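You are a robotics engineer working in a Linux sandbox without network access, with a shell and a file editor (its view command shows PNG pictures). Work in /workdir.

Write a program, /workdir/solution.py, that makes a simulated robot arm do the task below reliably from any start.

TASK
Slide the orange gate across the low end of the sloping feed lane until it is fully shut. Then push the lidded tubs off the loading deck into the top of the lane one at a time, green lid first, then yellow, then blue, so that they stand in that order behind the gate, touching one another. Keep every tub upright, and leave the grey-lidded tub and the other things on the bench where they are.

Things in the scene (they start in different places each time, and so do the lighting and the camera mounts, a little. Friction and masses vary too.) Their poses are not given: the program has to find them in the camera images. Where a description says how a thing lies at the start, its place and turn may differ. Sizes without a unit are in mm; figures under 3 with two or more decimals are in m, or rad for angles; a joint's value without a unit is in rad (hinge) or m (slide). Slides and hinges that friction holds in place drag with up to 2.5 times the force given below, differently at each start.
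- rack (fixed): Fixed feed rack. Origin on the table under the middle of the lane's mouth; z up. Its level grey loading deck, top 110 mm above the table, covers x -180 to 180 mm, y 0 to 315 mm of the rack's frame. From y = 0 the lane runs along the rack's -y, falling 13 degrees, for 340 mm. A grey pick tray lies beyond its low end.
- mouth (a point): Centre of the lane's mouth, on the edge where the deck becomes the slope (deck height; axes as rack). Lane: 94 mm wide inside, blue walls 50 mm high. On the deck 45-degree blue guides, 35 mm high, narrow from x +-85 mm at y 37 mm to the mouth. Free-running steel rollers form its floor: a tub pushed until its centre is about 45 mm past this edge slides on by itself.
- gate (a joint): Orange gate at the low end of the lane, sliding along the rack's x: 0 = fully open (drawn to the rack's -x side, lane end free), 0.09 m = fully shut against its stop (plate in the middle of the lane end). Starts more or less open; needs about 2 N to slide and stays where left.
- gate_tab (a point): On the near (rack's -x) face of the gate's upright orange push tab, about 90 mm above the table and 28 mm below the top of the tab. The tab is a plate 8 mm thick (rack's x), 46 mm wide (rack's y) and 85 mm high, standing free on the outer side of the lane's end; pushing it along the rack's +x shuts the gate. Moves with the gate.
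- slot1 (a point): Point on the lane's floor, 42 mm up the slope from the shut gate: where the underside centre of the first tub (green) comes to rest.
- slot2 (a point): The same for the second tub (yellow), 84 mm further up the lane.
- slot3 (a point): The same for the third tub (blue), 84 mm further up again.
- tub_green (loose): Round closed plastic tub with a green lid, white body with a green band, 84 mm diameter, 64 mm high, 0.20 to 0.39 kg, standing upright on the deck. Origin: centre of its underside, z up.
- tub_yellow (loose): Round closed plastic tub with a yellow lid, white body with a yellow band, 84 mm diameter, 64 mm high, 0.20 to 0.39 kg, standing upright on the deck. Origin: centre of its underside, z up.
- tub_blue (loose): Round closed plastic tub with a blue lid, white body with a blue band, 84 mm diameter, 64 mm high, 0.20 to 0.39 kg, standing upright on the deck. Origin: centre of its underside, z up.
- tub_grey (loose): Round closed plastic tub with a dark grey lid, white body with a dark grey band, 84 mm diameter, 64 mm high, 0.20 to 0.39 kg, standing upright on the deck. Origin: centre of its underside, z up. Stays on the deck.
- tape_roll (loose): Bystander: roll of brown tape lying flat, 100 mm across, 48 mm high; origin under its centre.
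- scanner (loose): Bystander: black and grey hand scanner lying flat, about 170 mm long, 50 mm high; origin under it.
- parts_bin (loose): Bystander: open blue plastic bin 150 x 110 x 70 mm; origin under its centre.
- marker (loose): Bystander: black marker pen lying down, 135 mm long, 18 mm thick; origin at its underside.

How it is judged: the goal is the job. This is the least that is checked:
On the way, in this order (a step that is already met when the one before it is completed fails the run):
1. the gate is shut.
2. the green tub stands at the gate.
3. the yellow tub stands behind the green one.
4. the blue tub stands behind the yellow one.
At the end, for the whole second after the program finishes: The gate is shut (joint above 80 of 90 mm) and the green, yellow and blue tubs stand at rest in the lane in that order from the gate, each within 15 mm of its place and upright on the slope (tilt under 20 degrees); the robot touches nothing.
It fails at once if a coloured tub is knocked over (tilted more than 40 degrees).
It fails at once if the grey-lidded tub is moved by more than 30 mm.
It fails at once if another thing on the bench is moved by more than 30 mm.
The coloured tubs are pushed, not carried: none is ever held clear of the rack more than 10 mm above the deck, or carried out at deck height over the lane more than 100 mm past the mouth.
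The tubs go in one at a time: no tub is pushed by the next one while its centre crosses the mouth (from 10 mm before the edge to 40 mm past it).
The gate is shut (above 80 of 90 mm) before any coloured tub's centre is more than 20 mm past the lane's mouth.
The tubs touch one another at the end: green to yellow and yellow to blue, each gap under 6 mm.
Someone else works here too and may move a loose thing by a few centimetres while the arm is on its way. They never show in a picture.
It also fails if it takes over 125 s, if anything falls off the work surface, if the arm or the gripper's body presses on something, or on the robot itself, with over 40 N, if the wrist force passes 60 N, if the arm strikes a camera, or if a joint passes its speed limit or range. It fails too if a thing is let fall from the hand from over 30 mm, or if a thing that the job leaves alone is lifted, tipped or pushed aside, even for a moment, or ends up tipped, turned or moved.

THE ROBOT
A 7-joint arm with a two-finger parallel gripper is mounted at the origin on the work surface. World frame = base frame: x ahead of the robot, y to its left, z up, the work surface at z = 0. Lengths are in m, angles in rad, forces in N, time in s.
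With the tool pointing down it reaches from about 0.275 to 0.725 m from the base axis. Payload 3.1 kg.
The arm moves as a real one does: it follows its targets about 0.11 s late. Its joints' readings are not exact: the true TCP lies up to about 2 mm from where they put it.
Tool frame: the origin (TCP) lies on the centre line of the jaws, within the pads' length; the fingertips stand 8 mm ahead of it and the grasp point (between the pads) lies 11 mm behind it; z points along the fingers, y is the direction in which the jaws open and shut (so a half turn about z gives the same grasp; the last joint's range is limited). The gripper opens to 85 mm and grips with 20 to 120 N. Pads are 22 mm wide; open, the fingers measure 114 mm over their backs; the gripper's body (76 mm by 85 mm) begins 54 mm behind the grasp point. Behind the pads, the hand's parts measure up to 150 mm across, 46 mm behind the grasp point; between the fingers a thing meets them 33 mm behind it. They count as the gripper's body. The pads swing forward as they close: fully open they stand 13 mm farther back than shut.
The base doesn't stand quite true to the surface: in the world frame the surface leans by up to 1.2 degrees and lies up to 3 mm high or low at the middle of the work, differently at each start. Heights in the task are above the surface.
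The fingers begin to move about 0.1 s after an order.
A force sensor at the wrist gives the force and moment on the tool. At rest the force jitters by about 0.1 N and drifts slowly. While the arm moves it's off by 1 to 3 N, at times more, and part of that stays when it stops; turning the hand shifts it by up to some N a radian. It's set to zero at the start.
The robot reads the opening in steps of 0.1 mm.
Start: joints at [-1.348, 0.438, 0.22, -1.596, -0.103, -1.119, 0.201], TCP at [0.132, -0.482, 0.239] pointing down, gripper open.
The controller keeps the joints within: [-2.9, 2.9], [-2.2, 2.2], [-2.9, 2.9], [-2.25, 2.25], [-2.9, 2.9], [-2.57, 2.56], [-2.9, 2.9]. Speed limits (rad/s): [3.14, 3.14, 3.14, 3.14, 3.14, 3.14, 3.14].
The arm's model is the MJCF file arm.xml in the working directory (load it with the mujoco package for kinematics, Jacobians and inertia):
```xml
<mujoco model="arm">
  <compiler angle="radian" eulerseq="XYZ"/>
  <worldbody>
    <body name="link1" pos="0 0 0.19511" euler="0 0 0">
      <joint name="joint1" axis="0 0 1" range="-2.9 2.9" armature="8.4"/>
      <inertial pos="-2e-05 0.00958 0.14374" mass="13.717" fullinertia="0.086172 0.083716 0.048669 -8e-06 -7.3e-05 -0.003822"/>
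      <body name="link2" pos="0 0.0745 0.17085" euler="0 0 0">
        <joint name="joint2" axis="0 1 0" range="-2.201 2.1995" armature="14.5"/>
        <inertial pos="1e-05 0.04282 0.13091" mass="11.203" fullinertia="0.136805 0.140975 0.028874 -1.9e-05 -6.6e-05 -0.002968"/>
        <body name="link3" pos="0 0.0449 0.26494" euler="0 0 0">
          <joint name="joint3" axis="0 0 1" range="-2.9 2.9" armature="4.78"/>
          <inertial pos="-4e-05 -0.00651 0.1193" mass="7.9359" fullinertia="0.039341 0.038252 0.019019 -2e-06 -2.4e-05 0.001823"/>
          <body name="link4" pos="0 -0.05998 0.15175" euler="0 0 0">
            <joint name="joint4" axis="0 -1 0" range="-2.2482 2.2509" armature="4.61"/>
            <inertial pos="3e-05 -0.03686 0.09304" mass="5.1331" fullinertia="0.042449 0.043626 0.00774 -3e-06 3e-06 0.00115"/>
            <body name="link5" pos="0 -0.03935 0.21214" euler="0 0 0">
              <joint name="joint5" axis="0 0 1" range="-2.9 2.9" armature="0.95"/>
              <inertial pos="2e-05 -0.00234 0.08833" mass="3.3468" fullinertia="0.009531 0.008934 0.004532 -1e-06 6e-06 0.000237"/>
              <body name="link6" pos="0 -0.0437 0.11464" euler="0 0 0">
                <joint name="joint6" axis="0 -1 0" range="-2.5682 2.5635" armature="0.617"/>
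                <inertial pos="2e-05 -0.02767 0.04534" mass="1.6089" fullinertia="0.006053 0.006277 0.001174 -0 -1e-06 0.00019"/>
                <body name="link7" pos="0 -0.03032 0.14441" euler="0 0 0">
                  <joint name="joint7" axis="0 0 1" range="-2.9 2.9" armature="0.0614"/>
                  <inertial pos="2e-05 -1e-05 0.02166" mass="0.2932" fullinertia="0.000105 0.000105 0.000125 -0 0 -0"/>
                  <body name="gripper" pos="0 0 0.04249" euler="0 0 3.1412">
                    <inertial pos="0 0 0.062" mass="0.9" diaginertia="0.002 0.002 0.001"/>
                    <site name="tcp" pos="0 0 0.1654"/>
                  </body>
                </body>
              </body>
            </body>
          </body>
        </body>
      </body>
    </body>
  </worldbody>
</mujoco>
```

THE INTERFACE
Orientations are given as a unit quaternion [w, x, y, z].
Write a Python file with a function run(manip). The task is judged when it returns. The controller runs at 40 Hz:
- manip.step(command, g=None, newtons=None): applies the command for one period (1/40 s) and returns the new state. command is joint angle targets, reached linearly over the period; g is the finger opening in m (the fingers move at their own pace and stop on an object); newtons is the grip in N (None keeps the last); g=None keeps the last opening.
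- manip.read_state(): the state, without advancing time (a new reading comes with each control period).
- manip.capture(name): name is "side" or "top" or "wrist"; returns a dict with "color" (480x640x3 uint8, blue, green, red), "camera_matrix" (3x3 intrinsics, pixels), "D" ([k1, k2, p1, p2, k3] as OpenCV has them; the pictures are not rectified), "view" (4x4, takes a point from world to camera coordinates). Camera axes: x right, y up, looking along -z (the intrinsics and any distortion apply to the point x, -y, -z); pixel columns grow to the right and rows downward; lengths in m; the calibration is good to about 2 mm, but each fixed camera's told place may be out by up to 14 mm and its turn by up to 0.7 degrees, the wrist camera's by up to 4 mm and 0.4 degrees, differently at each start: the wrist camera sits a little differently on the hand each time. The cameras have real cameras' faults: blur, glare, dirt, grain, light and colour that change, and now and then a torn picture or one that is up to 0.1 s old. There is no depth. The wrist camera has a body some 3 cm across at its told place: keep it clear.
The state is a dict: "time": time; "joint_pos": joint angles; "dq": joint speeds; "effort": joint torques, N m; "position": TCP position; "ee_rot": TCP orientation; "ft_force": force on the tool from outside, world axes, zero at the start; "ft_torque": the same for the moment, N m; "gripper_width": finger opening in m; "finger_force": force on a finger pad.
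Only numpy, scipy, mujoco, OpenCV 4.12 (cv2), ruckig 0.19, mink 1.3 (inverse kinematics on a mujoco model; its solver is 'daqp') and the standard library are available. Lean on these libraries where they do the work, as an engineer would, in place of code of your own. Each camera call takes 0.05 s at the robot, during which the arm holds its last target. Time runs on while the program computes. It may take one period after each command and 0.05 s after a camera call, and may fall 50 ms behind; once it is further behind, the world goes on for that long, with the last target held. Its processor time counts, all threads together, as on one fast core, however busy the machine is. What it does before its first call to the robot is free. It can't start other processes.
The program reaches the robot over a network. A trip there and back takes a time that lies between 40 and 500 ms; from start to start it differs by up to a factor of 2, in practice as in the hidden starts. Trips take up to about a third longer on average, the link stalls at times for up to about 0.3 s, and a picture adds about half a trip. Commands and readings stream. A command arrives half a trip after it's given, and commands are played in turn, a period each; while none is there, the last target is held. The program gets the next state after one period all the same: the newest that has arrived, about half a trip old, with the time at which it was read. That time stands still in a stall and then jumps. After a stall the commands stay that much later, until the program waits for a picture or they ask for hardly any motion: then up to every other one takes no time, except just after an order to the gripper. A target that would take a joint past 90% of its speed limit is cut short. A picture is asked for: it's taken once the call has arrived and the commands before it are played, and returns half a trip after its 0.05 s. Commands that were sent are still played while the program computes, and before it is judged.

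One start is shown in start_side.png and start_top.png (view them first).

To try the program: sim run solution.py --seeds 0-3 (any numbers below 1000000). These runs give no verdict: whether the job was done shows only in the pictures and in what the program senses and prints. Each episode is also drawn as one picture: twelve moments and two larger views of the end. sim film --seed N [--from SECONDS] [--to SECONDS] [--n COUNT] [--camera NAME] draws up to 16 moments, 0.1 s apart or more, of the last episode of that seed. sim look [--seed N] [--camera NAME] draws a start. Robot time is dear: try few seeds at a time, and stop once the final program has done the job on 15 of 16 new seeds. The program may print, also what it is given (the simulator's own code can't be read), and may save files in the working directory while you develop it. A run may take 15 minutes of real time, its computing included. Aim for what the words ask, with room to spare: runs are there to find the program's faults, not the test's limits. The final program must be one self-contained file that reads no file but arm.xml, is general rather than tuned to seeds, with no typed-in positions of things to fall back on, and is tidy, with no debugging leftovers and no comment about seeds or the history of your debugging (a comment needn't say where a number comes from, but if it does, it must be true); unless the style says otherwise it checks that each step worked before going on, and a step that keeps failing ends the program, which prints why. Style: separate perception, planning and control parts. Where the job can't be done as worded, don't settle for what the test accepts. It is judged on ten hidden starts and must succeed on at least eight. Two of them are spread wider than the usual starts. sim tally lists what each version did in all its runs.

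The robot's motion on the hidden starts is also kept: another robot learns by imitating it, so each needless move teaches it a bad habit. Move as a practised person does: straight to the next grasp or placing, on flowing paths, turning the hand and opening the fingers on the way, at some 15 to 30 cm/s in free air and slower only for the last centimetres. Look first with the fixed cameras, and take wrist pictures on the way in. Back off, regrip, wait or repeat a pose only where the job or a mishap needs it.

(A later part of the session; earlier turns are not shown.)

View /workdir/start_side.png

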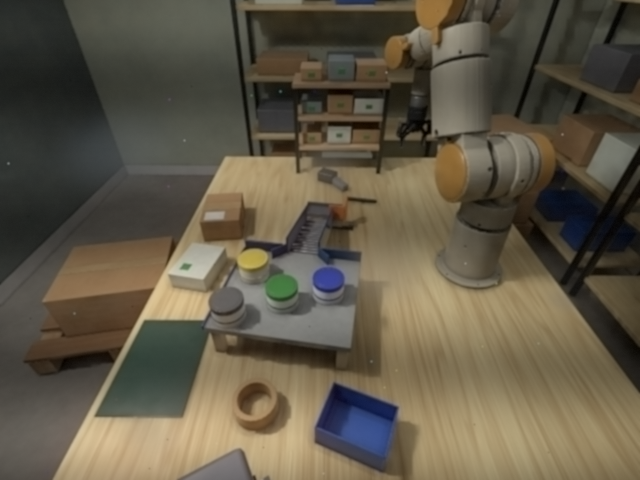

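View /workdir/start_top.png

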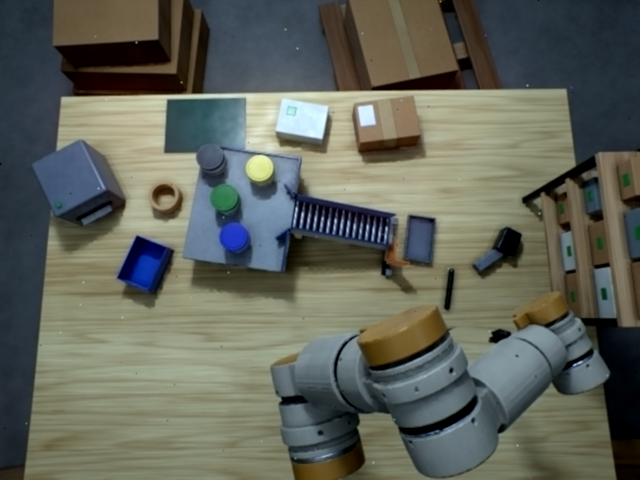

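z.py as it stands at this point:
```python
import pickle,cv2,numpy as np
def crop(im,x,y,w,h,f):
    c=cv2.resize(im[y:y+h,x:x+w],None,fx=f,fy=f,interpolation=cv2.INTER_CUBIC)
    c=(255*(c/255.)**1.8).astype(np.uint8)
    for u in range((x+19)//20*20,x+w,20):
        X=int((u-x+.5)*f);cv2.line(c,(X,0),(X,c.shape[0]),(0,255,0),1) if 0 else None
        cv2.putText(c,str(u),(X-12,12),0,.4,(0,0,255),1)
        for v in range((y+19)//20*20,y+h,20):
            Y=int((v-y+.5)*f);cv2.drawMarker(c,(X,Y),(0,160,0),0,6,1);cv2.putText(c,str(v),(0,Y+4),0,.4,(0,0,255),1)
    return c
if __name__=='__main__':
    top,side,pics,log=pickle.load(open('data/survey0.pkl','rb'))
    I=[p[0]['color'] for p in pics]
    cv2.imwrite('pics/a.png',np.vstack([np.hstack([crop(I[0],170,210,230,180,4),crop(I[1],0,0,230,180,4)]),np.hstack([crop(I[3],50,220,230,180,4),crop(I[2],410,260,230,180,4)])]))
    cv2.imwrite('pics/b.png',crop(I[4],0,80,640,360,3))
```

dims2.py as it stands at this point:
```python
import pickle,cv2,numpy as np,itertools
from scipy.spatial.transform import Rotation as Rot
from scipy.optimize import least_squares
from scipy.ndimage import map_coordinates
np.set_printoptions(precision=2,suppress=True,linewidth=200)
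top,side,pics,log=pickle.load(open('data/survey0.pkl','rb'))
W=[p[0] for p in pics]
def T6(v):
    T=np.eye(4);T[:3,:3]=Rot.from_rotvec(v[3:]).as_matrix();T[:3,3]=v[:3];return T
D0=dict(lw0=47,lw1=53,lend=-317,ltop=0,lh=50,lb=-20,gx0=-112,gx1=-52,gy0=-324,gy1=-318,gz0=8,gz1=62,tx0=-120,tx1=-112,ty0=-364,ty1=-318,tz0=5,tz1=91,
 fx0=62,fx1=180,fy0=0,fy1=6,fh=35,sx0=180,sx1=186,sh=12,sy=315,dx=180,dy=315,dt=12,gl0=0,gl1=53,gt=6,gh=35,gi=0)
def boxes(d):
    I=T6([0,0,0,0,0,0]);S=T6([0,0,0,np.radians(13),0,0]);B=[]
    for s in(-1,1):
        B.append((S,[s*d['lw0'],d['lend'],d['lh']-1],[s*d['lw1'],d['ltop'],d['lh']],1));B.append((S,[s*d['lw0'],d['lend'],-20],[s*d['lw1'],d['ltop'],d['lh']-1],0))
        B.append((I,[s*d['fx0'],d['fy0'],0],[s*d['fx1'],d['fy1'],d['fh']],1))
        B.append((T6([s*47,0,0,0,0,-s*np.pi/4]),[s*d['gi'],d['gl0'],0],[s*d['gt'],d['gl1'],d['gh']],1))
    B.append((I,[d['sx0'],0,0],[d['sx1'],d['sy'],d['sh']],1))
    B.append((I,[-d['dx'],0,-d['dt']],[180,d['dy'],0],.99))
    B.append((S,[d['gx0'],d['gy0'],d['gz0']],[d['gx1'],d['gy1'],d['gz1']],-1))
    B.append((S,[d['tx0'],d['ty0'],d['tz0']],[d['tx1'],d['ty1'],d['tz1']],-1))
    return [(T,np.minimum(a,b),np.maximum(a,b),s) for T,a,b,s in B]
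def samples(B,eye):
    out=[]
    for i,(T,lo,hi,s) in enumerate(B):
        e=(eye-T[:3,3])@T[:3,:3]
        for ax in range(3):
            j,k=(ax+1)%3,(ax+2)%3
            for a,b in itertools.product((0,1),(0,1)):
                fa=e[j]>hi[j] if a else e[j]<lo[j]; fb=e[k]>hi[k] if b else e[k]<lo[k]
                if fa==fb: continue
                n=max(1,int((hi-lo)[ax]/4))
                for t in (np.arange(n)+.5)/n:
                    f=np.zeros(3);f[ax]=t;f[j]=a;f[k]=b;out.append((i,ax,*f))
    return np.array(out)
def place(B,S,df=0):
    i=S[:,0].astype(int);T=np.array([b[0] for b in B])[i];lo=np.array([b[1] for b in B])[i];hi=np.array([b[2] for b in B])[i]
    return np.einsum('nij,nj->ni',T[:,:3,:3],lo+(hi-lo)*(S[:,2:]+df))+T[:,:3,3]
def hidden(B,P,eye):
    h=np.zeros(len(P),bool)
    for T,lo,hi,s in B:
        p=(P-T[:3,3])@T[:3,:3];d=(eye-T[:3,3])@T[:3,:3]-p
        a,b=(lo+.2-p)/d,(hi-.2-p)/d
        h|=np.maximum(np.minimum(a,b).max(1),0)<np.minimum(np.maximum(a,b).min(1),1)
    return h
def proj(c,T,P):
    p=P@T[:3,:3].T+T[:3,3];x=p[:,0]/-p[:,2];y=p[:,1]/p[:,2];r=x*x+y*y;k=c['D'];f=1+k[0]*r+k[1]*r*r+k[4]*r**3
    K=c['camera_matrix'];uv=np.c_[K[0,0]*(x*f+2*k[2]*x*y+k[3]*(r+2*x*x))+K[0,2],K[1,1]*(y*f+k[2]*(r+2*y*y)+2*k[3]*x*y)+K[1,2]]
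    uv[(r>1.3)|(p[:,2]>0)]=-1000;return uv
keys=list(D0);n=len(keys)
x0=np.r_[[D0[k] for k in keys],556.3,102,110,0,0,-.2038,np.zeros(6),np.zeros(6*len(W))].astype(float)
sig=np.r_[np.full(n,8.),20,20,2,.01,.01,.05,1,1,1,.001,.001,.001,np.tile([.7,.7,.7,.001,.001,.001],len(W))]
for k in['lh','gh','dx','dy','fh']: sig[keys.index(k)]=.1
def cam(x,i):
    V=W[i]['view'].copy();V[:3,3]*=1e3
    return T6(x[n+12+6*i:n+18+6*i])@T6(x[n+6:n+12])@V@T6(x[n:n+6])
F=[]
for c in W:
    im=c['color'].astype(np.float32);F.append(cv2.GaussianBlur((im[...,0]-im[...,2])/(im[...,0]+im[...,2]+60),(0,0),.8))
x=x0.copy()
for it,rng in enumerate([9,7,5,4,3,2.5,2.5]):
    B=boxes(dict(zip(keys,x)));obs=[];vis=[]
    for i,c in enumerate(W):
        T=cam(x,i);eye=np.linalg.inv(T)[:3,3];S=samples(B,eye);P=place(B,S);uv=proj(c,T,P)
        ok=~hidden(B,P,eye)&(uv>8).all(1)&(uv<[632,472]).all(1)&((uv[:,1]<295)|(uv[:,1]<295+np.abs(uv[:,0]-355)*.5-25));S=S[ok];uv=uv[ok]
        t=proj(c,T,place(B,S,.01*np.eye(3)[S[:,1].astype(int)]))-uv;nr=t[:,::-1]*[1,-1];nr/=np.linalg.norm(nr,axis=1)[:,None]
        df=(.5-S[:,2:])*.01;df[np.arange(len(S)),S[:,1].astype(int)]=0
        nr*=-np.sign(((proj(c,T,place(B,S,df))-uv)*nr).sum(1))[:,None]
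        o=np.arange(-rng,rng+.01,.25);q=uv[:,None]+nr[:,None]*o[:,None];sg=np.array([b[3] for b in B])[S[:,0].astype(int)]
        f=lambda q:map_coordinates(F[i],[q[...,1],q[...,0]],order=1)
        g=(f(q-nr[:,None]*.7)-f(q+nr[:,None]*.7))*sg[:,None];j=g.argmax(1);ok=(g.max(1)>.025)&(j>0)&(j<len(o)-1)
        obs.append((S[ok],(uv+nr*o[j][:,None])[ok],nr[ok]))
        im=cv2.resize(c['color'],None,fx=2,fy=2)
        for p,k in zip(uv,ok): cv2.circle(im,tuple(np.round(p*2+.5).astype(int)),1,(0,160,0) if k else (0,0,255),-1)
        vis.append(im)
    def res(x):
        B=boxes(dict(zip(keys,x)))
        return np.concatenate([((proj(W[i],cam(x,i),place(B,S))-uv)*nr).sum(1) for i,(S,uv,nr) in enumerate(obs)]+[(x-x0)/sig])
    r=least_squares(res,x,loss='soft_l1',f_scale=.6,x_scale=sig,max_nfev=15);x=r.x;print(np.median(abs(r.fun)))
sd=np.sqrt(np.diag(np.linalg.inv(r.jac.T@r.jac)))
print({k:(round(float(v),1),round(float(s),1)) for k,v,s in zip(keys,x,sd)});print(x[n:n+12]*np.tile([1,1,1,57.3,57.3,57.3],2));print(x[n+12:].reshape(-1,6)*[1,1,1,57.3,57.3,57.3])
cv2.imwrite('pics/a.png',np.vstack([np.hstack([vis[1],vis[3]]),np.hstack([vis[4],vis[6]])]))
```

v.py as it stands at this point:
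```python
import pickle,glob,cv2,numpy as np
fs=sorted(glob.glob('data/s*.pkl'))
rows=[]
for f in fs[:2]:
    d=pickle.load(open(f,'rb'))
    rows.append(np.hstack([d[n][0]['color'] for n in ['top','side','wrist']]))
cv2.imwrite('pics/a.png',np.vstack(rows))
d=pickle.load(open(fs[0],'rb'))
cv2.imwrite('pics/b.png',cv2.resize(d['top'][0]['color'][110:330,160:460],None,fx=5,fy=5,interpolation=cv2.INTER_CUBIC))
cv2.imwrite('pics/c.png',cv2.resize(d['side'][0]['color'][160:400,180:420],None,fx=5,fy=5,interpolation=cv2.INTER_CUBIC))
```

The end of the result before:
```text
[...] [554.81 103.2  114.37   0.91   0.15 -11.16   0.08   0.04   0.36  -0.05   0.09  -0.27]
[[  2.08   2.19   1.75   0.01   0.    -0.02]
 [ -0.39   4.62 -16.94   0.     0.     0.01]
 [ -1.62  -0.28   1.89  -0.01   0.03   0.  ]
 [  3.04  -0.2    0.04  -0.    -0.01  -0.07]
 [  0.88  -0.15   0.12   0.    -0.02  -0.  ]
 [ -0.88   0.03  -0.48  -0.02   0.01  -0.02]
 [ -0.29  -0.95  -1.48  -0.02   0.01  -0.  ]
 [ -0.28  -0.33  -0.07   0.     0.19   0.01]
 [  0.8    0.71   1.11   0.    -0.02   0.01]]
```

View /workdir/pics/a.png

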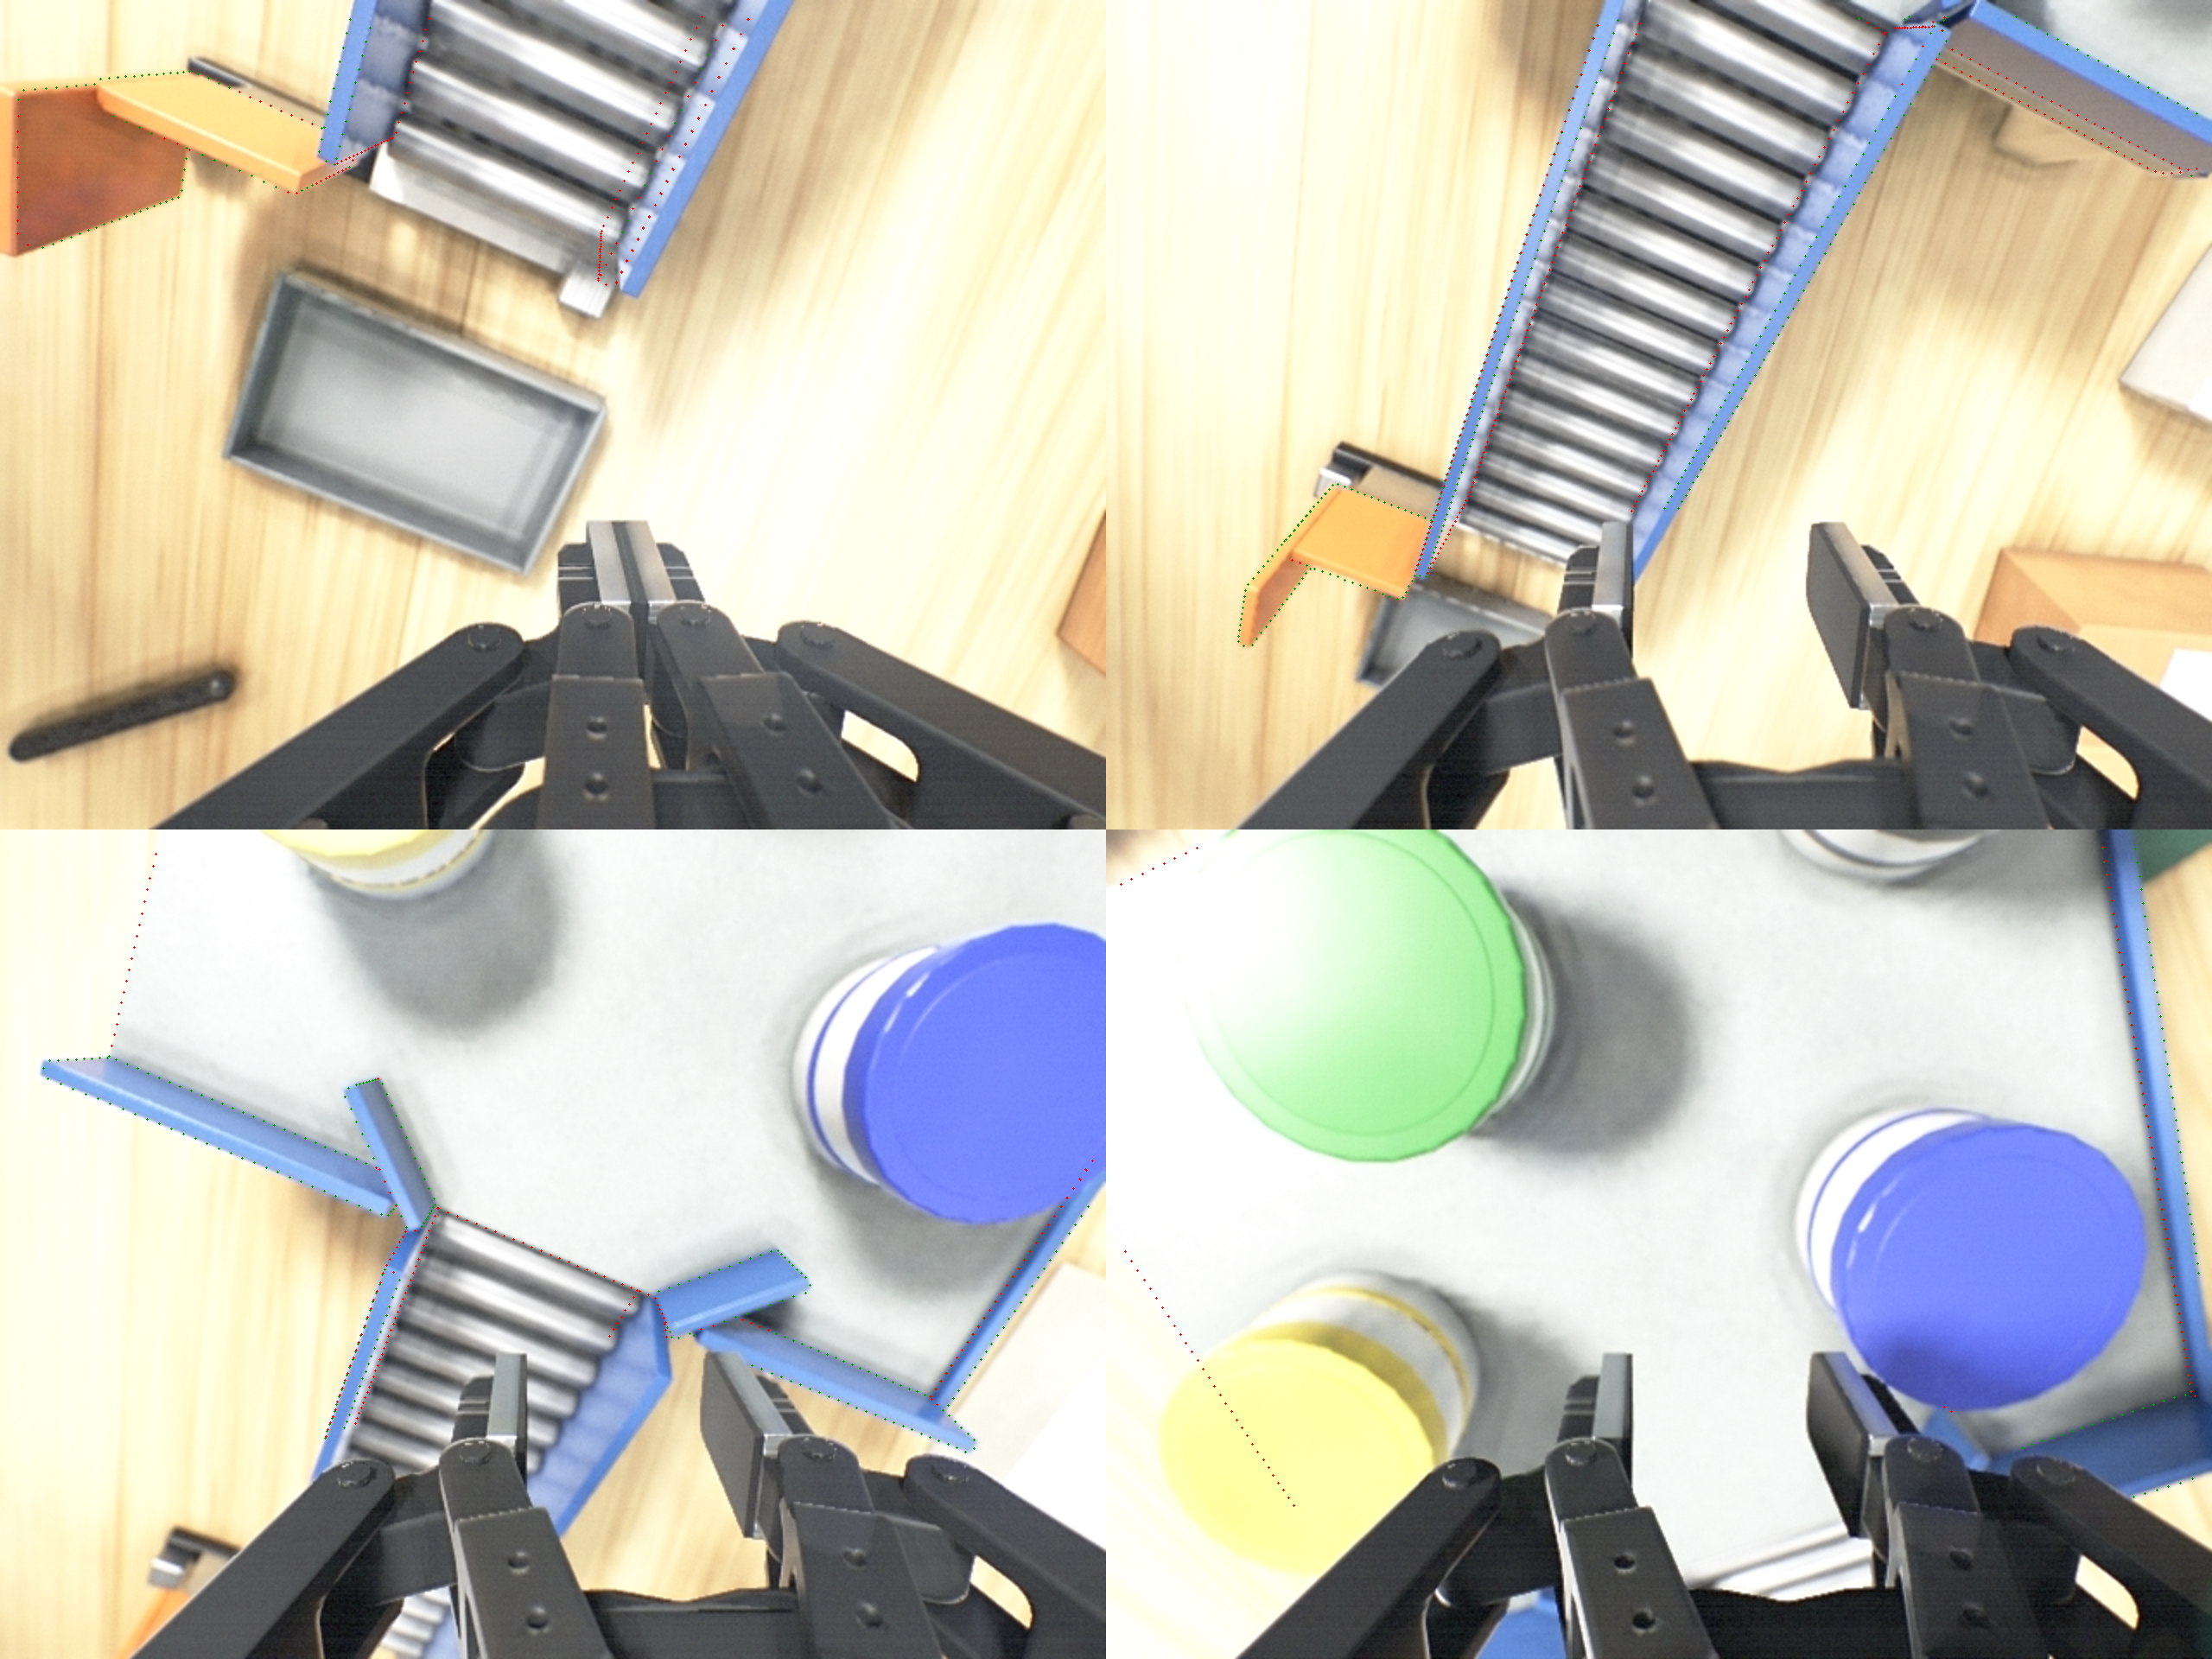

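```bash
cd /workdir; python - <<'E'
s=open('dims2.py').read()
s=s.replace("return np.concatenate([((proj(W[i],cam(x,i),place(B,S))-uv)*nr).sum(1) for i,(S,uv,nr) in enumerate(obs)]+[(x-x0)/sig])","e=np.concatenate([((proj(W[i],cam(x,i),place(B,S))-uv)*nr).sum(1) for i,(S,uv,nr) in enumerate(obs)])\n        return np.r_[e/(1+(e/.8)**2)**.3,(x-x0)/sig]").replace("loss='soft_l1',f_scale=.6,","")
s=s.replace("556.3,102,110,0,0,-.2038,np.zeros(6)","554.8,103.2,114,.016,.003,-.195,np.zeros(6)").replace(".01,.01,.05,1,1,1,.001,.001,.001,np.tile([.7,.7,.7,.001,.001,.001]",".01,.01,.05,2,2,2,.003,.003,.003,np.tile([1,1,1,.002,.002,.002]").replace("[9,7,5,4,3,2.5,2.5]","[12,9,7,5,4,3,2.5,2.5]")
open('dims2.py','w').write(s)
E
python dims2.py; python - <<'E'
from z import *
top,side,pics,log=pickle.load(open('data/survey0.pkl','rb'))
I=[p[0]['color'] for p in pics]
cv2.imwrite('pics/b.png',np.hstack([crop(I[4],480,240,160,140,6),crop(I[6],520,260,120,140,6)]))
E
```

View /workdir/pics/b.png

```text
0.2735382420531645
0.2274484408693869
0.248222118259701
0.23414671231737916
0.23966856952791288
0.23746543579590015
0.2398883207043661
0.23751263949215884
{'lw0': (47.3, 0.1), 'lw1': (53.1, 0.1), 'lend': (-315.4, 0.9), 'ltop': (-1.3, 0.5), 'lh': (50.0, 0.1), 'lb': (-20.0, 8.0), 'gx0': (-119.9, 0.5), 'gx1': (-53.8, 0.6), 'gy0': (-325.4, 1.2), 'gy1': (-320.4, 1.0), 'gz0': (3.4, 1.4), 'gz1': (60.5, 1.4), 'tx0': (-119.9, 0.5), 'tx1': (-113.7, 0.5), 'ty0': (-363.7, 1.2), 'ty1': (-320.2, 1.0), 'tz0': (6.5, 1.3), 'tz1': (89.6, 1.2), 'fx0': (59.9, 0.4), 'fx1': (179.4, 0.2), 'fy0': (0.4, 0.4), 'fy1': (5.6, 0.4), 'fh': (35.0, 0.1), 'sx0': (179.8, 0.5), 'sx1': (187.2, 0.8), 'sh': (2.9, 0.9), 'sy': (315.0, 8.0), 'dx': (180.0, 0.1), 'dy': (315.0, 0.1), 'dt': (13.4, 2.2), 'gl0': (1.5, 0.5), 'gl1': (53.2, 0.3), 'gt': (4.0, 0.3), 'gh': (35.0, 0.1), 'gi': (-0.5, 0.3)}
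[555.01 103.61 114.49   0.85   0.07 -10.77   1.79  -0.35   0.4   -0.07   0.29  -0.6 ]
[[ 0.62  0.44  0.25  0.03 -0.01 -0.03]
 [ 1.39 -0.56  0.08 -0.07 -0.06 -0.03]
 [-0.49 -0.56  0.85 -0.06  0.06  0.01]
 [ 0.79  0.36 -0.37  0.03 -0.04 -0.1 ]
 [-0.14  0.06 -0.05  0.01 -0.02 -0.03]
 [-0.9   0.17 -0.53 -0.    0.03 -0.05]
 [-0.56 -0.4  -0.69 -0.03  0.06 -0.01]
 [-0.42 -0.28 -0.22  0.03  0.14 -0.01]
 [ 0.16  0.67  0.79  0.03 -0.04 -0.  ]]
```

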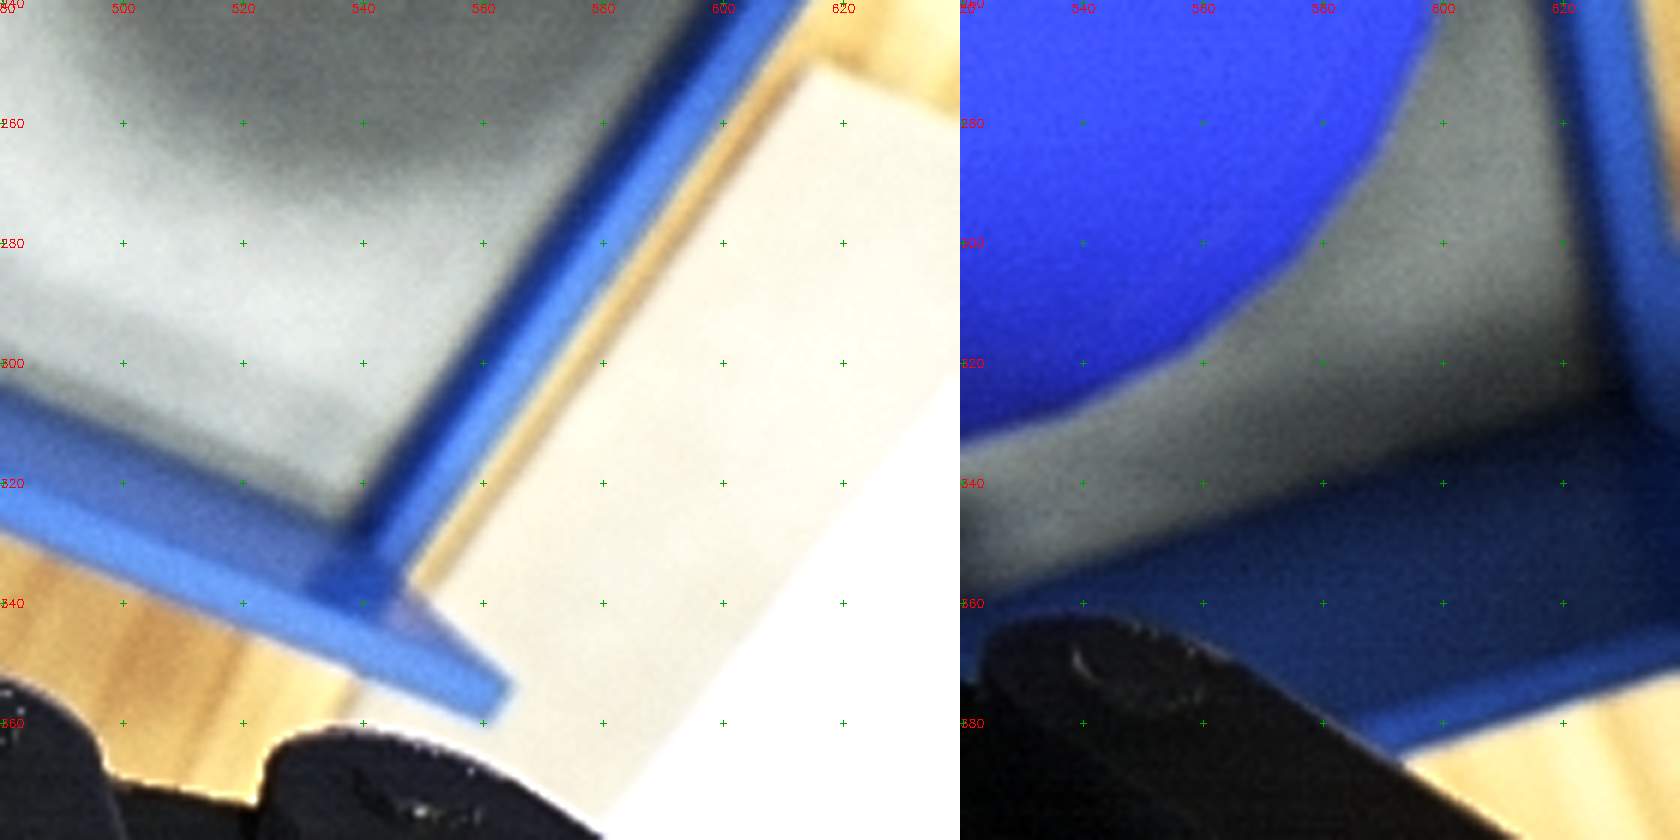

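```bash
cd /workdir; cat > solution.py <<'E'
"""Shut the feed lane's gate, then push the green, yellow and blue tubs into the lane.

Perception  fits a box model of the rack, and circles for the lids, to camera pictures.
Planning    picks a clear curved push for each tub, first moving aside a tub that blocks it.
Control     turns waypoints into smooth, force-guarded joint targets.

Lengths are in m, angles in rad. The rack frame used here has its origin at the mouth, on the
deck. A hand pose is (x, y, z, yaw), pointing down, with the wrist camera on the side yaw points to.
"""
import itertools
from collections import namedtuple

import cv2
import mink
import mujoco
import numpy as np
from scipy.ndimage import convolve1d, map_coordinates
from scipy.optimize import least_squares
from scipy.spatial.transform import Rotation

cv2.setNumThreads(1)


class TaskError(Exception):
    """A step has failed and cannot be put right."""


def transform(xyz=(0, 0, 0), rpy=(0, 0, 0)):
    T = np.eye(4)
    T[:3, :3] = Rotation.from_euler("xyz", rpy).as_matrix()
    T[:3, 3] = xyz
    return T


def apply(T, points):
    return points @ T[:3, :3].T + T[:3, 3]


def unit(angle):
    return np.stack([np.cos(angle), np.sin(angle)], -1)


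def at_height(xy, z):
    return np.concatenate([xy, np.broadcast_to(z, xy.shape[:-1])[..., None]], -1)


# ---------------------------------------------------------------------------------------------
# Shapes of the things
# ---------------------------------------------------------------------------------------------

ORDER = ("green", "yellow", "blue")
TUB_RADIUS, TUB_HEIGHT, LID_DEPTH = 0.042, 0.064, 0.012

DECK_HEIGHT, DECK_HALF_WIDTH, DECK_LENGTH = 0.110, 0.180, 0.315
WALL, LANE_HALF_WIDTH, GUIDE_LENGTH = 0.006, 0.047, 0.053
SLOPE_ANGLE = np.radians(13)
SLOPE = transform(rpy=(SLOPE_ANGLE, 0, 0))      # the lane's floor; the gate stands square to it
GATE_Y, GATE_TRAVEL = -0.320, 0.090             # the gate's uphill face, in the slope frame
TAB_X = -0.124                                  # the tab's near face with the gate fully open
TAB_POINT = apply(SLOPE, np.array([TAB_X, GATE_Y - 0.023, 0.063]))
SLOTS = {name: GATE_Y + TUB_RADIUS * (2 * i + 1) for i, name in enumerate(ORDER)}

# tint: +1 bluer than its surroundings, -1 redder, 0 only hides things. slides: part of the gate.
Box = namedtuple("Box", "frame low high tint slides")


def rack_boxes():
    def box(frame, a, b, tint, slides=False):
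        return Box(frame, np.minimum(a, b), np.maximum(a, b), tint, slides)

    deck, half, lane = np.eye(4), DECK_HALF_WIDTH, LANE_HALF_WIDTH
    boxes = [box(deck, (-half, 0, -0.012), (half, DECK_LENGTH, 0), 1),
             box(deck, (half - WALL, 0, 0), (half, DECK_LENGTH, 0.012), 1),
             box(SLOPE, (TAB_X, GATE_Y - WALL, 0.004), (TAB_X + 0.067, GATE_Y, 0.060), -1, True),
             box(SLOPE, (TAB_X, GATE_Y - 0.045, 0.006), (TAB_X + 0.007, GATE_Y, 0.090), -1, True)]
    for side in (-1, 1):
        guide = transform((side * lane, 0, 0), (0, 0, -side * np.pi / 4))
        inner, outer, end = side * lane, side * (lane + WALL), GATE_Y + 0.004
        boxes += [box(SLOPE, (inner, end, 0.049), (outer, 0, 0.050), 1),
                  box(SLOPE, (inner, end, -0.020), (outer, 0, 0.048), 0),
                  box(deck, (side * 0.060, 0, 0), (side * half, WALL, 0.035), 1),
                  box(guide, (0, 0, 0), (side * 0.004, GUIDE_LENGTH, 0.035), 1)]
    return boxes


RACK = rack_boxes()


# ---------------------------------------------------------------------------------------------
# Perception
# ---------------------------------------------------------------------------------------------

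HAND_OUTLINE = np.array([(30, 480), (185, 345), (245, 335), (250, 288), (450, 288),
                         (500, 335), (575, 340), (640, 385), (640, 480)])   # wrist picture, pixels


class Picture:
    """A camera picture with its geometry."""

    def __init__(self, shot, on_wrist):
        self.bgr = shot["color"].astype(np.float32)
        self.K, self.D, self.view = shot["camera_matrix"], shot["D"], shot["view"]
        self.usable = np.zeros(self.bgr.shape[:2], np.uint8)
        self.usable[3:-3, 3:-3] = 1
        if on_wrist:
            cv2.fillPoly(self.usable, [HAND_OUTLINE], 0)

    def eye(self, frame):
        """The camera's place in the given frame."""
        return np.linalg.inv(self.view @ frame)[:3, 3]

    def project(self, frame, points):
        p = apply(self.view @ frame, points)
        depth = np.maximum(-p[..., 2], 1e-3)
        x, y = p[..., 0] / depth, -p[..., 1] / depth
        k1, k2, p1, p2, k3 = self.D
        r2 = np.minimum(x * x + y * y, 1.5)
        radial = 1 + r2 * (k1 + r2 * (k2 + r2 * k3))
        u = x * radial + 2 * p1 * x * y + p2 * (r2 + 2 * x * x)
        v = y * radial + 2 * p2 * x * y + p1 * (r2 + 2 * y * y)
        return np.stack([u, v], -1) * np.diag(self.K)[:2] + self.K[:2, 2]

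    def shows(self, uv):
        return sample(self.usable, uv, cv2.INTER_NEAREST) > 0

    def blueness(self, blur):
        b, _, r = cv2.split(cv2.GaussianBlur(self.bgr, (0, 0), blur))
        return (b - r) / (b + r + 40)


def sample(image, uv, interpolation=cv2.INTER_LINEAR):
    """The image's values at an (n, 2) or (m, n, 2) array of pixel positions."""
    values = cv2.remap(image, uv.reshape(-1, *uv.shape[-2:]).astype(np.float32), None, interpolation)
    return values.reshape(uv.shape[:-1] + image.shape[2:])


def plane_grid(low, high, step):
    return np.stack(np.meshgrid(*[np.arange(a, b, step) for a, b in zip(low, high)]), -1)


def steepest_drop(profiles, offsets):
    """For each row, the offset at which it falls fastest, and its fall about there."""
    drop = np.maximum(profiles[:, :-4] - profiles[:, 4:], 0)
    best = drop.argmax(1)
    inside = (best > 0) & (best < drop.shape[1] - 1)
    weight = drop * (np.abs(np.arange(drop.shape[1]) - best[:, None]) <= 1) + 1e-12
    return weight @ offsets[2:-2] / weight.sum(1), drop.max(1) * inside


def soften(residuals, scale):
    """Residuals shrunk so that outliers hardly pull on a least-squares fit."""
    return residuals / (1 + (residuals / scale) ** 2) ** 0.4


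class Outline:
    """Points along the edges of a set of boxes."""

    def __init__(self, boxes, spacing):
        self.boxes, rows = boxes, []
        for box, axis, a, b in itertools.product(boxes, range(3), (0, 1), (0, 1)):
            axes, size = box.frame[:3, :3].T, box.high - box.low
            j, k = (axis + 1) % 3, (axis + 2) % 3
            count = round(size[axis] / spacing) if box.tint else 0
            for share in (np.arange(count) + 0.5) / max(count, 1):
                point = apply(box.frame, box.low + size * np.roll([share, a, b], axis))
                rows.append((point, axes[axis], (2 * a - 1) * axes[j], (2 * b - 1) * axes[k],
                             box.tint, (box.slides, 0, 0)))
        self.points, self.along, self.face1, self.face2, self.tint, self.slide = map(np.array, zip(*rows))

    def silhouette(self, picture, frame, gate=0.0, tubs=()):
        """Indices of the silhouette points in sight, their pixels and outward image normals."""
        eye, points = picture.eye(frame), self.points + gate * self.slide
        sight = eye - points
        on_rim = ((sight * self.face1).sum(1) > 0) != ((sight * self.face2).sum(1) > 0)
        index = np.flatnonzero(on_rim & picture.shows(picture.project(frame, points)))
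        points, sight = points[index], sight[index]
        hidden = np.zeros(len(index), bool)
        for box in self.boxes:
            start = (points - box.frame[:3, 3] - (gate * box.slides, 0, 0)) @ box.frame[:3, :3]
            ray = sight @ box.frame[:3, :3] + 1e-12
            a, b = (box.low + 2e-4 - start) / ray, (box.high - 2e-4 - start) / ray
            hidden |= np.minimum(a, b).max(1).clip(0) < np.maximum(a, b).min(1)
        for centre, z in itertools.product(tubs, np.linspace(0, TUB_HEIGHT, 3)):
            crossing = points + sight * ((z - points[:, 2:]) / sight[:, 2:]).clip(0)
            hidden |= np.linalg.norm(crossing[:, :2] - centre, axis=1) < TUB_RADIUS + 0.004
        index, points = index[~hidden], points[~hidden]
        uv = picture.project(frame, points)
        normal = (picture.project(frame, points + 1e-4 * self.along[index]) - uv)[:, ::-1] * (1, -1)
        outward = picture.project(frame, points + 1e-4 * (self.face1 + self.face2)[index]) - uv
        normal *= np.sign((normal * outward).sum(1, keepdims=True))
        return index, uv, normal / (np.linalg.norm(normal, axis=1, keepdims=True) + 1e-12)


RACK_OUTLINE = Outline(RACK, 0.006)


class RackEstimate:
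    """The rack as one camera sees it: x, y, z, roll, pitch, yaw and gate, with their covariance."""

    def __init__(self, mean, covariance):
        self.mean, self.covariance = mean, covariance
        self.frame, self.gate = transform(mean[:3], mean[3:6]), mean[6]

    @classmethod
    def on_table(cls, x, y, yaw, gate, spread, turn, slide):
        sigma = np.array([spread, spread, 0.005, 0.01, 0.01, turn, slide])
        return cls(np.array([x, y, DECK_HEIGHT, 0, 0, yaw, gate]), np.diag(sigma ** 2))

    def loosened(self, sigma):
        return RackEstimate(self.mean, self.covariance + np.diag(np.square(sigma)))


def search_rack(picture):
    """A rough rack estimate: the best match of its plan view anywhere within the arm's reach."""
    step, corner = 0.008, np.array([-0.23, -0.42])
    plan = np.zeros((98, 58), np.float32)
    cells = lambda xy: np.round((np.array(xy) - corner) / step).astype(int)
    cv2.rectangle(plan, cells((-DECK_HALF_WIDTH, 0)), cells((DECK_HALF_WIDTH, DECK_LENGTH)), 1, -1)
    cv2.rectangle(plan, cells((-0.053, GATE_Y)), cells((0.053, 0)), 1.3, -1)
    plan = cv2.GaussianBlur(plan, (0, 0), 1)
    blueness = picture.blueness(1.0)
    blueness = blueness.clip(*np.percentile(blueness, (25, 90)))
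    grid = at_height(plane_grid((-1, -1), (1, 1), step), 0.0)
    overhead = sample(blueness, picture.project(transform((0, 0, DECK_HEIGHT)), grid))
    middle, best = 1 / step, (-1, None, None)
    for yaw in np.radians(np.arange(-180, 180, 4)):
        turn = cv2.getRotationMatrix2D((middle, middle), np.degrees(yaw), 1)
        score = cv2.matchTemplate(cv2.warpAffine(overhead, turn, overhead.shape), plan, cv2.TM_CCOEFF_NORMED)
        mouths = grid[:score.shape[0], :score.shape[1], :2] - corner
        reach = np.linalg.norm(mouths, axis=-1)
        score[(reach < 0.25) | (reach > 0.8)] = -1
        cell = np.unravel_index(score.argmax(), score.shape)
        if score[cell] > best[0]:
            best = score[cell], complex(*mouths[cell]) * np.exp(1j * yaw), yaw
    _, mouth, yaw = best
    return RackEstimate.on_table(mouth.real, mouth.imag, yaw, 0.01, spread=0.01, turn=0.03, slide=0.015)


def fit_rack(picture, prior, tubs=()):
    """Fit the rack's outline to colour edges. Returns the estimate and the share of edges found."""
    outline, state = RACK_OUTLINE, prior.mean.copy()
    sigma = np.sqrt(np.diag(prior.covariance))
    whiten = np.linalg.cholesky(np.linalg.inv(prior.covariance)).T

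    def in_sight():
        return outline.silhouette(picture, transform(state[:3], state[3:6]), state[6], tubs)

    def pixels(s, index):
        return picture.project(transform(s[:3], s[3:6]), outline.points[index] + s[6] * outline.slide[index])

    fine = picture.blueness(0.8)
    coarse = cv2.GaussianBlur(fine, (0, 0), 1.2)
    slope = np.dstack([cv2.Sobel(coarse, -1, 1, 0), cv2.Sobel(coarse, -1, 0, 1)]) * picture.usable[..., None]
    for axes, counts in (((0, 1, 5), (25, 25, 5)), ((6,), (61,))):
        index, uv, normal = in_sight()
        if len(index) < 30:
            return prior, 0.0
        if 6 in axes:
            keep = outline.slide[index, 0] > 0
        else:
            keep = np.arange(len(index)) % (1 + len(index) // 200) == 0
        if not keep.any():
            continue
        index, uv, normal = index[keep], uv[keep], normal[keep]
        moves = np.diag(sigma)[list(axes)]
        effect = np.array([(pixels(state + 0.1 * move, index) - uv) * 10 for move in moves])
        trials = np.array(list(itertools.product(*[np.linspace(-3, 3, n) for n in counts])))
        edge = -(sample(slope, uv + np.tensordot(trials, effect, 1)) * normal).sum(-1) * outline.tint[index]
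        score = np.tanh(edge / 0.2).mean(1) - 0.003 * np.square(trials).sum(1)
        state += trials[score.argmax()] @ moves

    for reach in (6.0, 4.0, 3.0):
        index, uv, normal = in_sight()
        if len(index) < 30:
            return prior, 0.0
        offsets = np.arange(-reach - 1, reach + 1.1, 0.5)
        profiles = sample(fine, uv[:, None] + normal[:, None] * offsets[:, None]) * outline.tint[index, None]
        offset, contrast = steepest_drop(profiles, offsets)
        found = contrast > 0.025
        edges = uv + normal * offset[:, None]

        def misses(s):
            return ((pixels(s, index) - edges) * normal).sum(1)[found]

        fit = least_squares(lambda s: np.r_[soften(misses(s), 1.5) / 1.5, whiten @ (s - prior.mean)],
                            state, x_scale=sigma, max_nfev=5)
        state = fit.x
    share = np.count_nonzero(np.abs(misses(state)) < 1.5) / len(index)
    return RackEstimate(state, np.linalg.inv(fit.jac.T @ fit.jac)), share


def lid_colour(bgr, name):
    """How much each pixel looks like the named lid."""
    b, g, r = np.moveaxis(np.log(bgr + 25), -1, 0)
    if name == "green":
        return g - (r + b) / 2 - np.abs(r - b) / 4
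    if name == "yellow":
        return np.minimum(r, g) - b
    if name == "blue":
        return b - np.maximum(r, g)
    return -(r + g + b) / 3 - np.abs(r - b) - np.abs(g - (r + b) / 2)


def find_lid(picture, frame, name, low, high, taken=()):
    """The centre of the named tub standing on the frame's xy plane between low and high, or None."""
    step, border = 0.002, TUB_RADIUS + 0.010
    grid = plane_grid(np.subtract(low, border), np.add(high, border), step)
    uv = picture.project(frame, at_height(grid, TUB_HEIGHT - LID_DEPTH / 2))
    colour = cv2.GaussianBlur(lid_colour(sample(picture.bgr, uv), name), (0, 0), 1.0)
    visible = cv2.erode(picture.shows(uv).astype(np.float32), np.ones((5, 5)))
    gx, gy = cv2.Sobel(colour, -1, 1, 0), cv2.Sobel(colour, -1, 0, 1)
    gain = visible / np.hypot(np.hypot(gx, gy), 0.3)
    around = plane_grid((-border, -border), (border + step / 2,) * 2, step)
    radius = np.linalg.norm(around, axis=-1) + 1e-9
    ring = np.exp(-0.5 * ((radius - TUB_RADIUS) / 0.002) ** 2)
    ring /= ring.sum()
    votes = -sum(cv2.filter2D(g * gain, -1, ring * around[..., i] / radius) for i, g in enumerate((gx, gy)))
    votes /= np.sqrt(cv2.filter2D(visible, -1, ring).clip(0.3))
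    votes *= ((grid >= low) & (grid <= high)).all(-1)
    for other in taken:
        votes *= np.linalg.norm(grid - other, axis=-1) > 2 * TUB_RADIUS - 0.008
    centre = grid[np.unravel_index(votes.argmax(), votes.shape)]

    spokes = unit(np.linspace(0, 2 * np.pi, 72, endpoint=False))
    eye = picture.eye(frame)
    pixel = np.linalg.norm(eye - np.r_[centre, TUB_HEIGHT]) / picture.K[0, 0]
    tolerance, growth = max(0.0012, 0.6 * pixel), 0.0
    for reach in (0.008, 0.005):
        offsets = np.arange(-reach - pixel, reach + pixel, max(0.0005, pixel / 3))
        near_side = spokes @ (eye[:2] - centre) > TUB_RADIUS     # there the lid's skirt shows
        rim = centre + spokes[:, None] * (TUB_RADIUS + offsets[:, None])
        uv = picture.project(frame, at_height(rim, (TUB_HEIGHT - LID_DEPTH * near_side)[:, None]))
        in_sight = picture.shows(uv).all(1)
        offset, contrast = steepest_drop(lid_colour(sample(picture.bgr, uv), name), offsets)
        found = in_sight & (contrast > 0.04)

        def misses(s):
            return (spokes @ s[:2] + s[2] - offset)[found] / tolerance

        fit = least_squares(lambda s: np.r_[soften(misses(s), 1.0), s[2] / 0.0004, s[:2] / 0.01],
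                            np.zeros(3), x_scale=0.001, max_nfev=8)
        centre, growth = centre + fit.x[:2], fit.x[2]
    on_circle = np.count_nonzero(np.abs(misses(fit.x)) < 1)
    find_lid.info = (votes.max(), on_circle, in_sight.sum(), growth)
    if votes.max() < 0.2 or on_circle < max(22, 0.5 * in_sight.sum()) or abs(growth) > 0.004:
        return None
    return centre


class Scene:
    """What is known of the rack and the tubs. Tubs are kept in the rack frame."""

    def __init__(self, manip):
        self.manip = manip
        self.overhead = None    # the rack as the top camera sees it, that camera's errors included
        self.rack = None        # the rack as the wrist camera sees it, which is what the hand goes by
        self.tubs = {}          # the tubs that are still to be pushed, and the grey one

    def capture(self, camera):
        return Picture(self.manip.capture(camera), camera == "wrist")

    def survey(self):
        """Find the rack, the gate and all four tubs with the top camera."""
        for _ in range(4):
            picture = self.capture("top")
            estimate, share = fit_rack(picture, search_rack(picture))
            self.tubs = {}
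            for name in ORDER + ("grey",):
                centre = find_lid(picture, estimate.frame, name, (-DECK_HALF_WIDTH + 0.02, 0.03),
                                  (DECK_HALF_WIDTH - 0.02, DECK_LENGTH - 0.01), self.tubs.values())
                if centre is not None:
                    self.tubs[name] = centre
            if share > 0.35 and len(self.tubs) == 4:
                self.overhead = estimate
                x, y, _, _, _, yaw, gate = estimate.mean
                self.rack = RackEstimate.on_table(x, y, yaw, gate, spread=0.012, turn=0.008, slide=0.005)
                return
        raise TaskError("the top camera does not show the rack with its four tubs")
E
cat > t1.py <<'E'
import solution as S, numpy as np, cv2, pickle, glob, time, sys
np.set_printoptions(precision=3,suppress=True,linewidth=200)
ref=pickle.load(open('data/s0_902.pkl','rb'))['top'][0]
def draw(im,pic,est,tubs,f):
    im=cv2.resize(im,None,fx=f,fy=f,interpolation=cv2.INTER_CUBIC)
    P=lambda uv:tuple(np.round((uv+.5)*f-.5).astype(int))
    for p in S.RACK_OUTLINE.silhouette(pic,est.frame,est.gate,list(tubs.values()))[1]: cv2.circle(im,P(p),0 if f<2.5 else 1,(0,0,255),-1)
    for c in tubs.values():
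        for p in pic.project(est.frame,S.at_height(c+S.unit(np.linspace(0,6.28,40))*.042,.064)): cv2.circle(im,P(p),1,(255,0,255),-1)
    return im
if __name__=='__main__':
  ims=[];lay={}
  for fn in sorted(glob.glob('looks/top_*.png'),key=lambda s:int(s[10:-4])):
    shot=dict(ref,color=cv2.imread(fn));t=time.process_time();pic=S.Picture(shot,False);r=S.search_rack(pic);t1=time.process_time()
    est,sh=S.fit_rack(pic,r);t2=time.process_time();tubs={};inf=[]
    for n in S.ORDER+('grey',):
        c=S.find_lid(pic,est.frame,n,(-.16,.03),(.16,.305),tubs.values());i=getattr(S.find_lid,'info',(0,0,0,0));inf.append('%.2f/%d/%.1f'%(i[0],i[1],i[3]*1e3)+('' if c is not None else 'XXX'))
        if c is not None:tubs[n]=c
    print(fn[10:-4],est.mean,(est.mean-r.mean)[[0,1,5]],round(sh,2),*inf,np.array([t1-t,t2-t1,time.process_time()-t2]))
    ims.append(draw(shot['color'],pic,est,tubs,2)[240:640,280:920]);lay[int(fn[10:-4])]=(est.mean,tubs)
  pickle.dump(lay,open('data/layouts.pkl','wb'))
  for k in range(0,len(ims)//12):
    cv2.imwrite(f'pics/t{k}.png',np.vstack([np.hstack(ims[i:i+3]) for i in range(12*k,12*k+12,3)]))
E
OMP_NUM_THREADS=1 python t1.py
```

View /workdir/pics/t0.png

```text
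Traceback (most recent call last):
  File "/workdir/t1.py", line 14, in <module>
    shot=dict(ref,color=cv2.imread(fn));t=time.process_time();pic=S.Picture(shot,False);r=S.search_rack(pic);t1=time.process_time()
                                                                                          ~~~~~~~~~~~~~^^^^^
  File "/workdir/solution.py", line 228, in search_rack
    score = cv2.matchTemplate(cv2.warpAffine(overhead, turn, overhead.shape), plan, cv2.TM_CCOEFF_NORMED)
cv2.error: OpenCV(4.12.0) /io/opencv/modules/imgproc/src/templmatch.cpp:1168: error: (-215:Assertion failed) (depth == CV_8U || depth == CV_32F) && type == _templ.type() && _img.dims() <= 2 in function 'matchTemplate'
```

```text
The path /workdir/pics/t0.png does not exist. Please provide a valid path.
```

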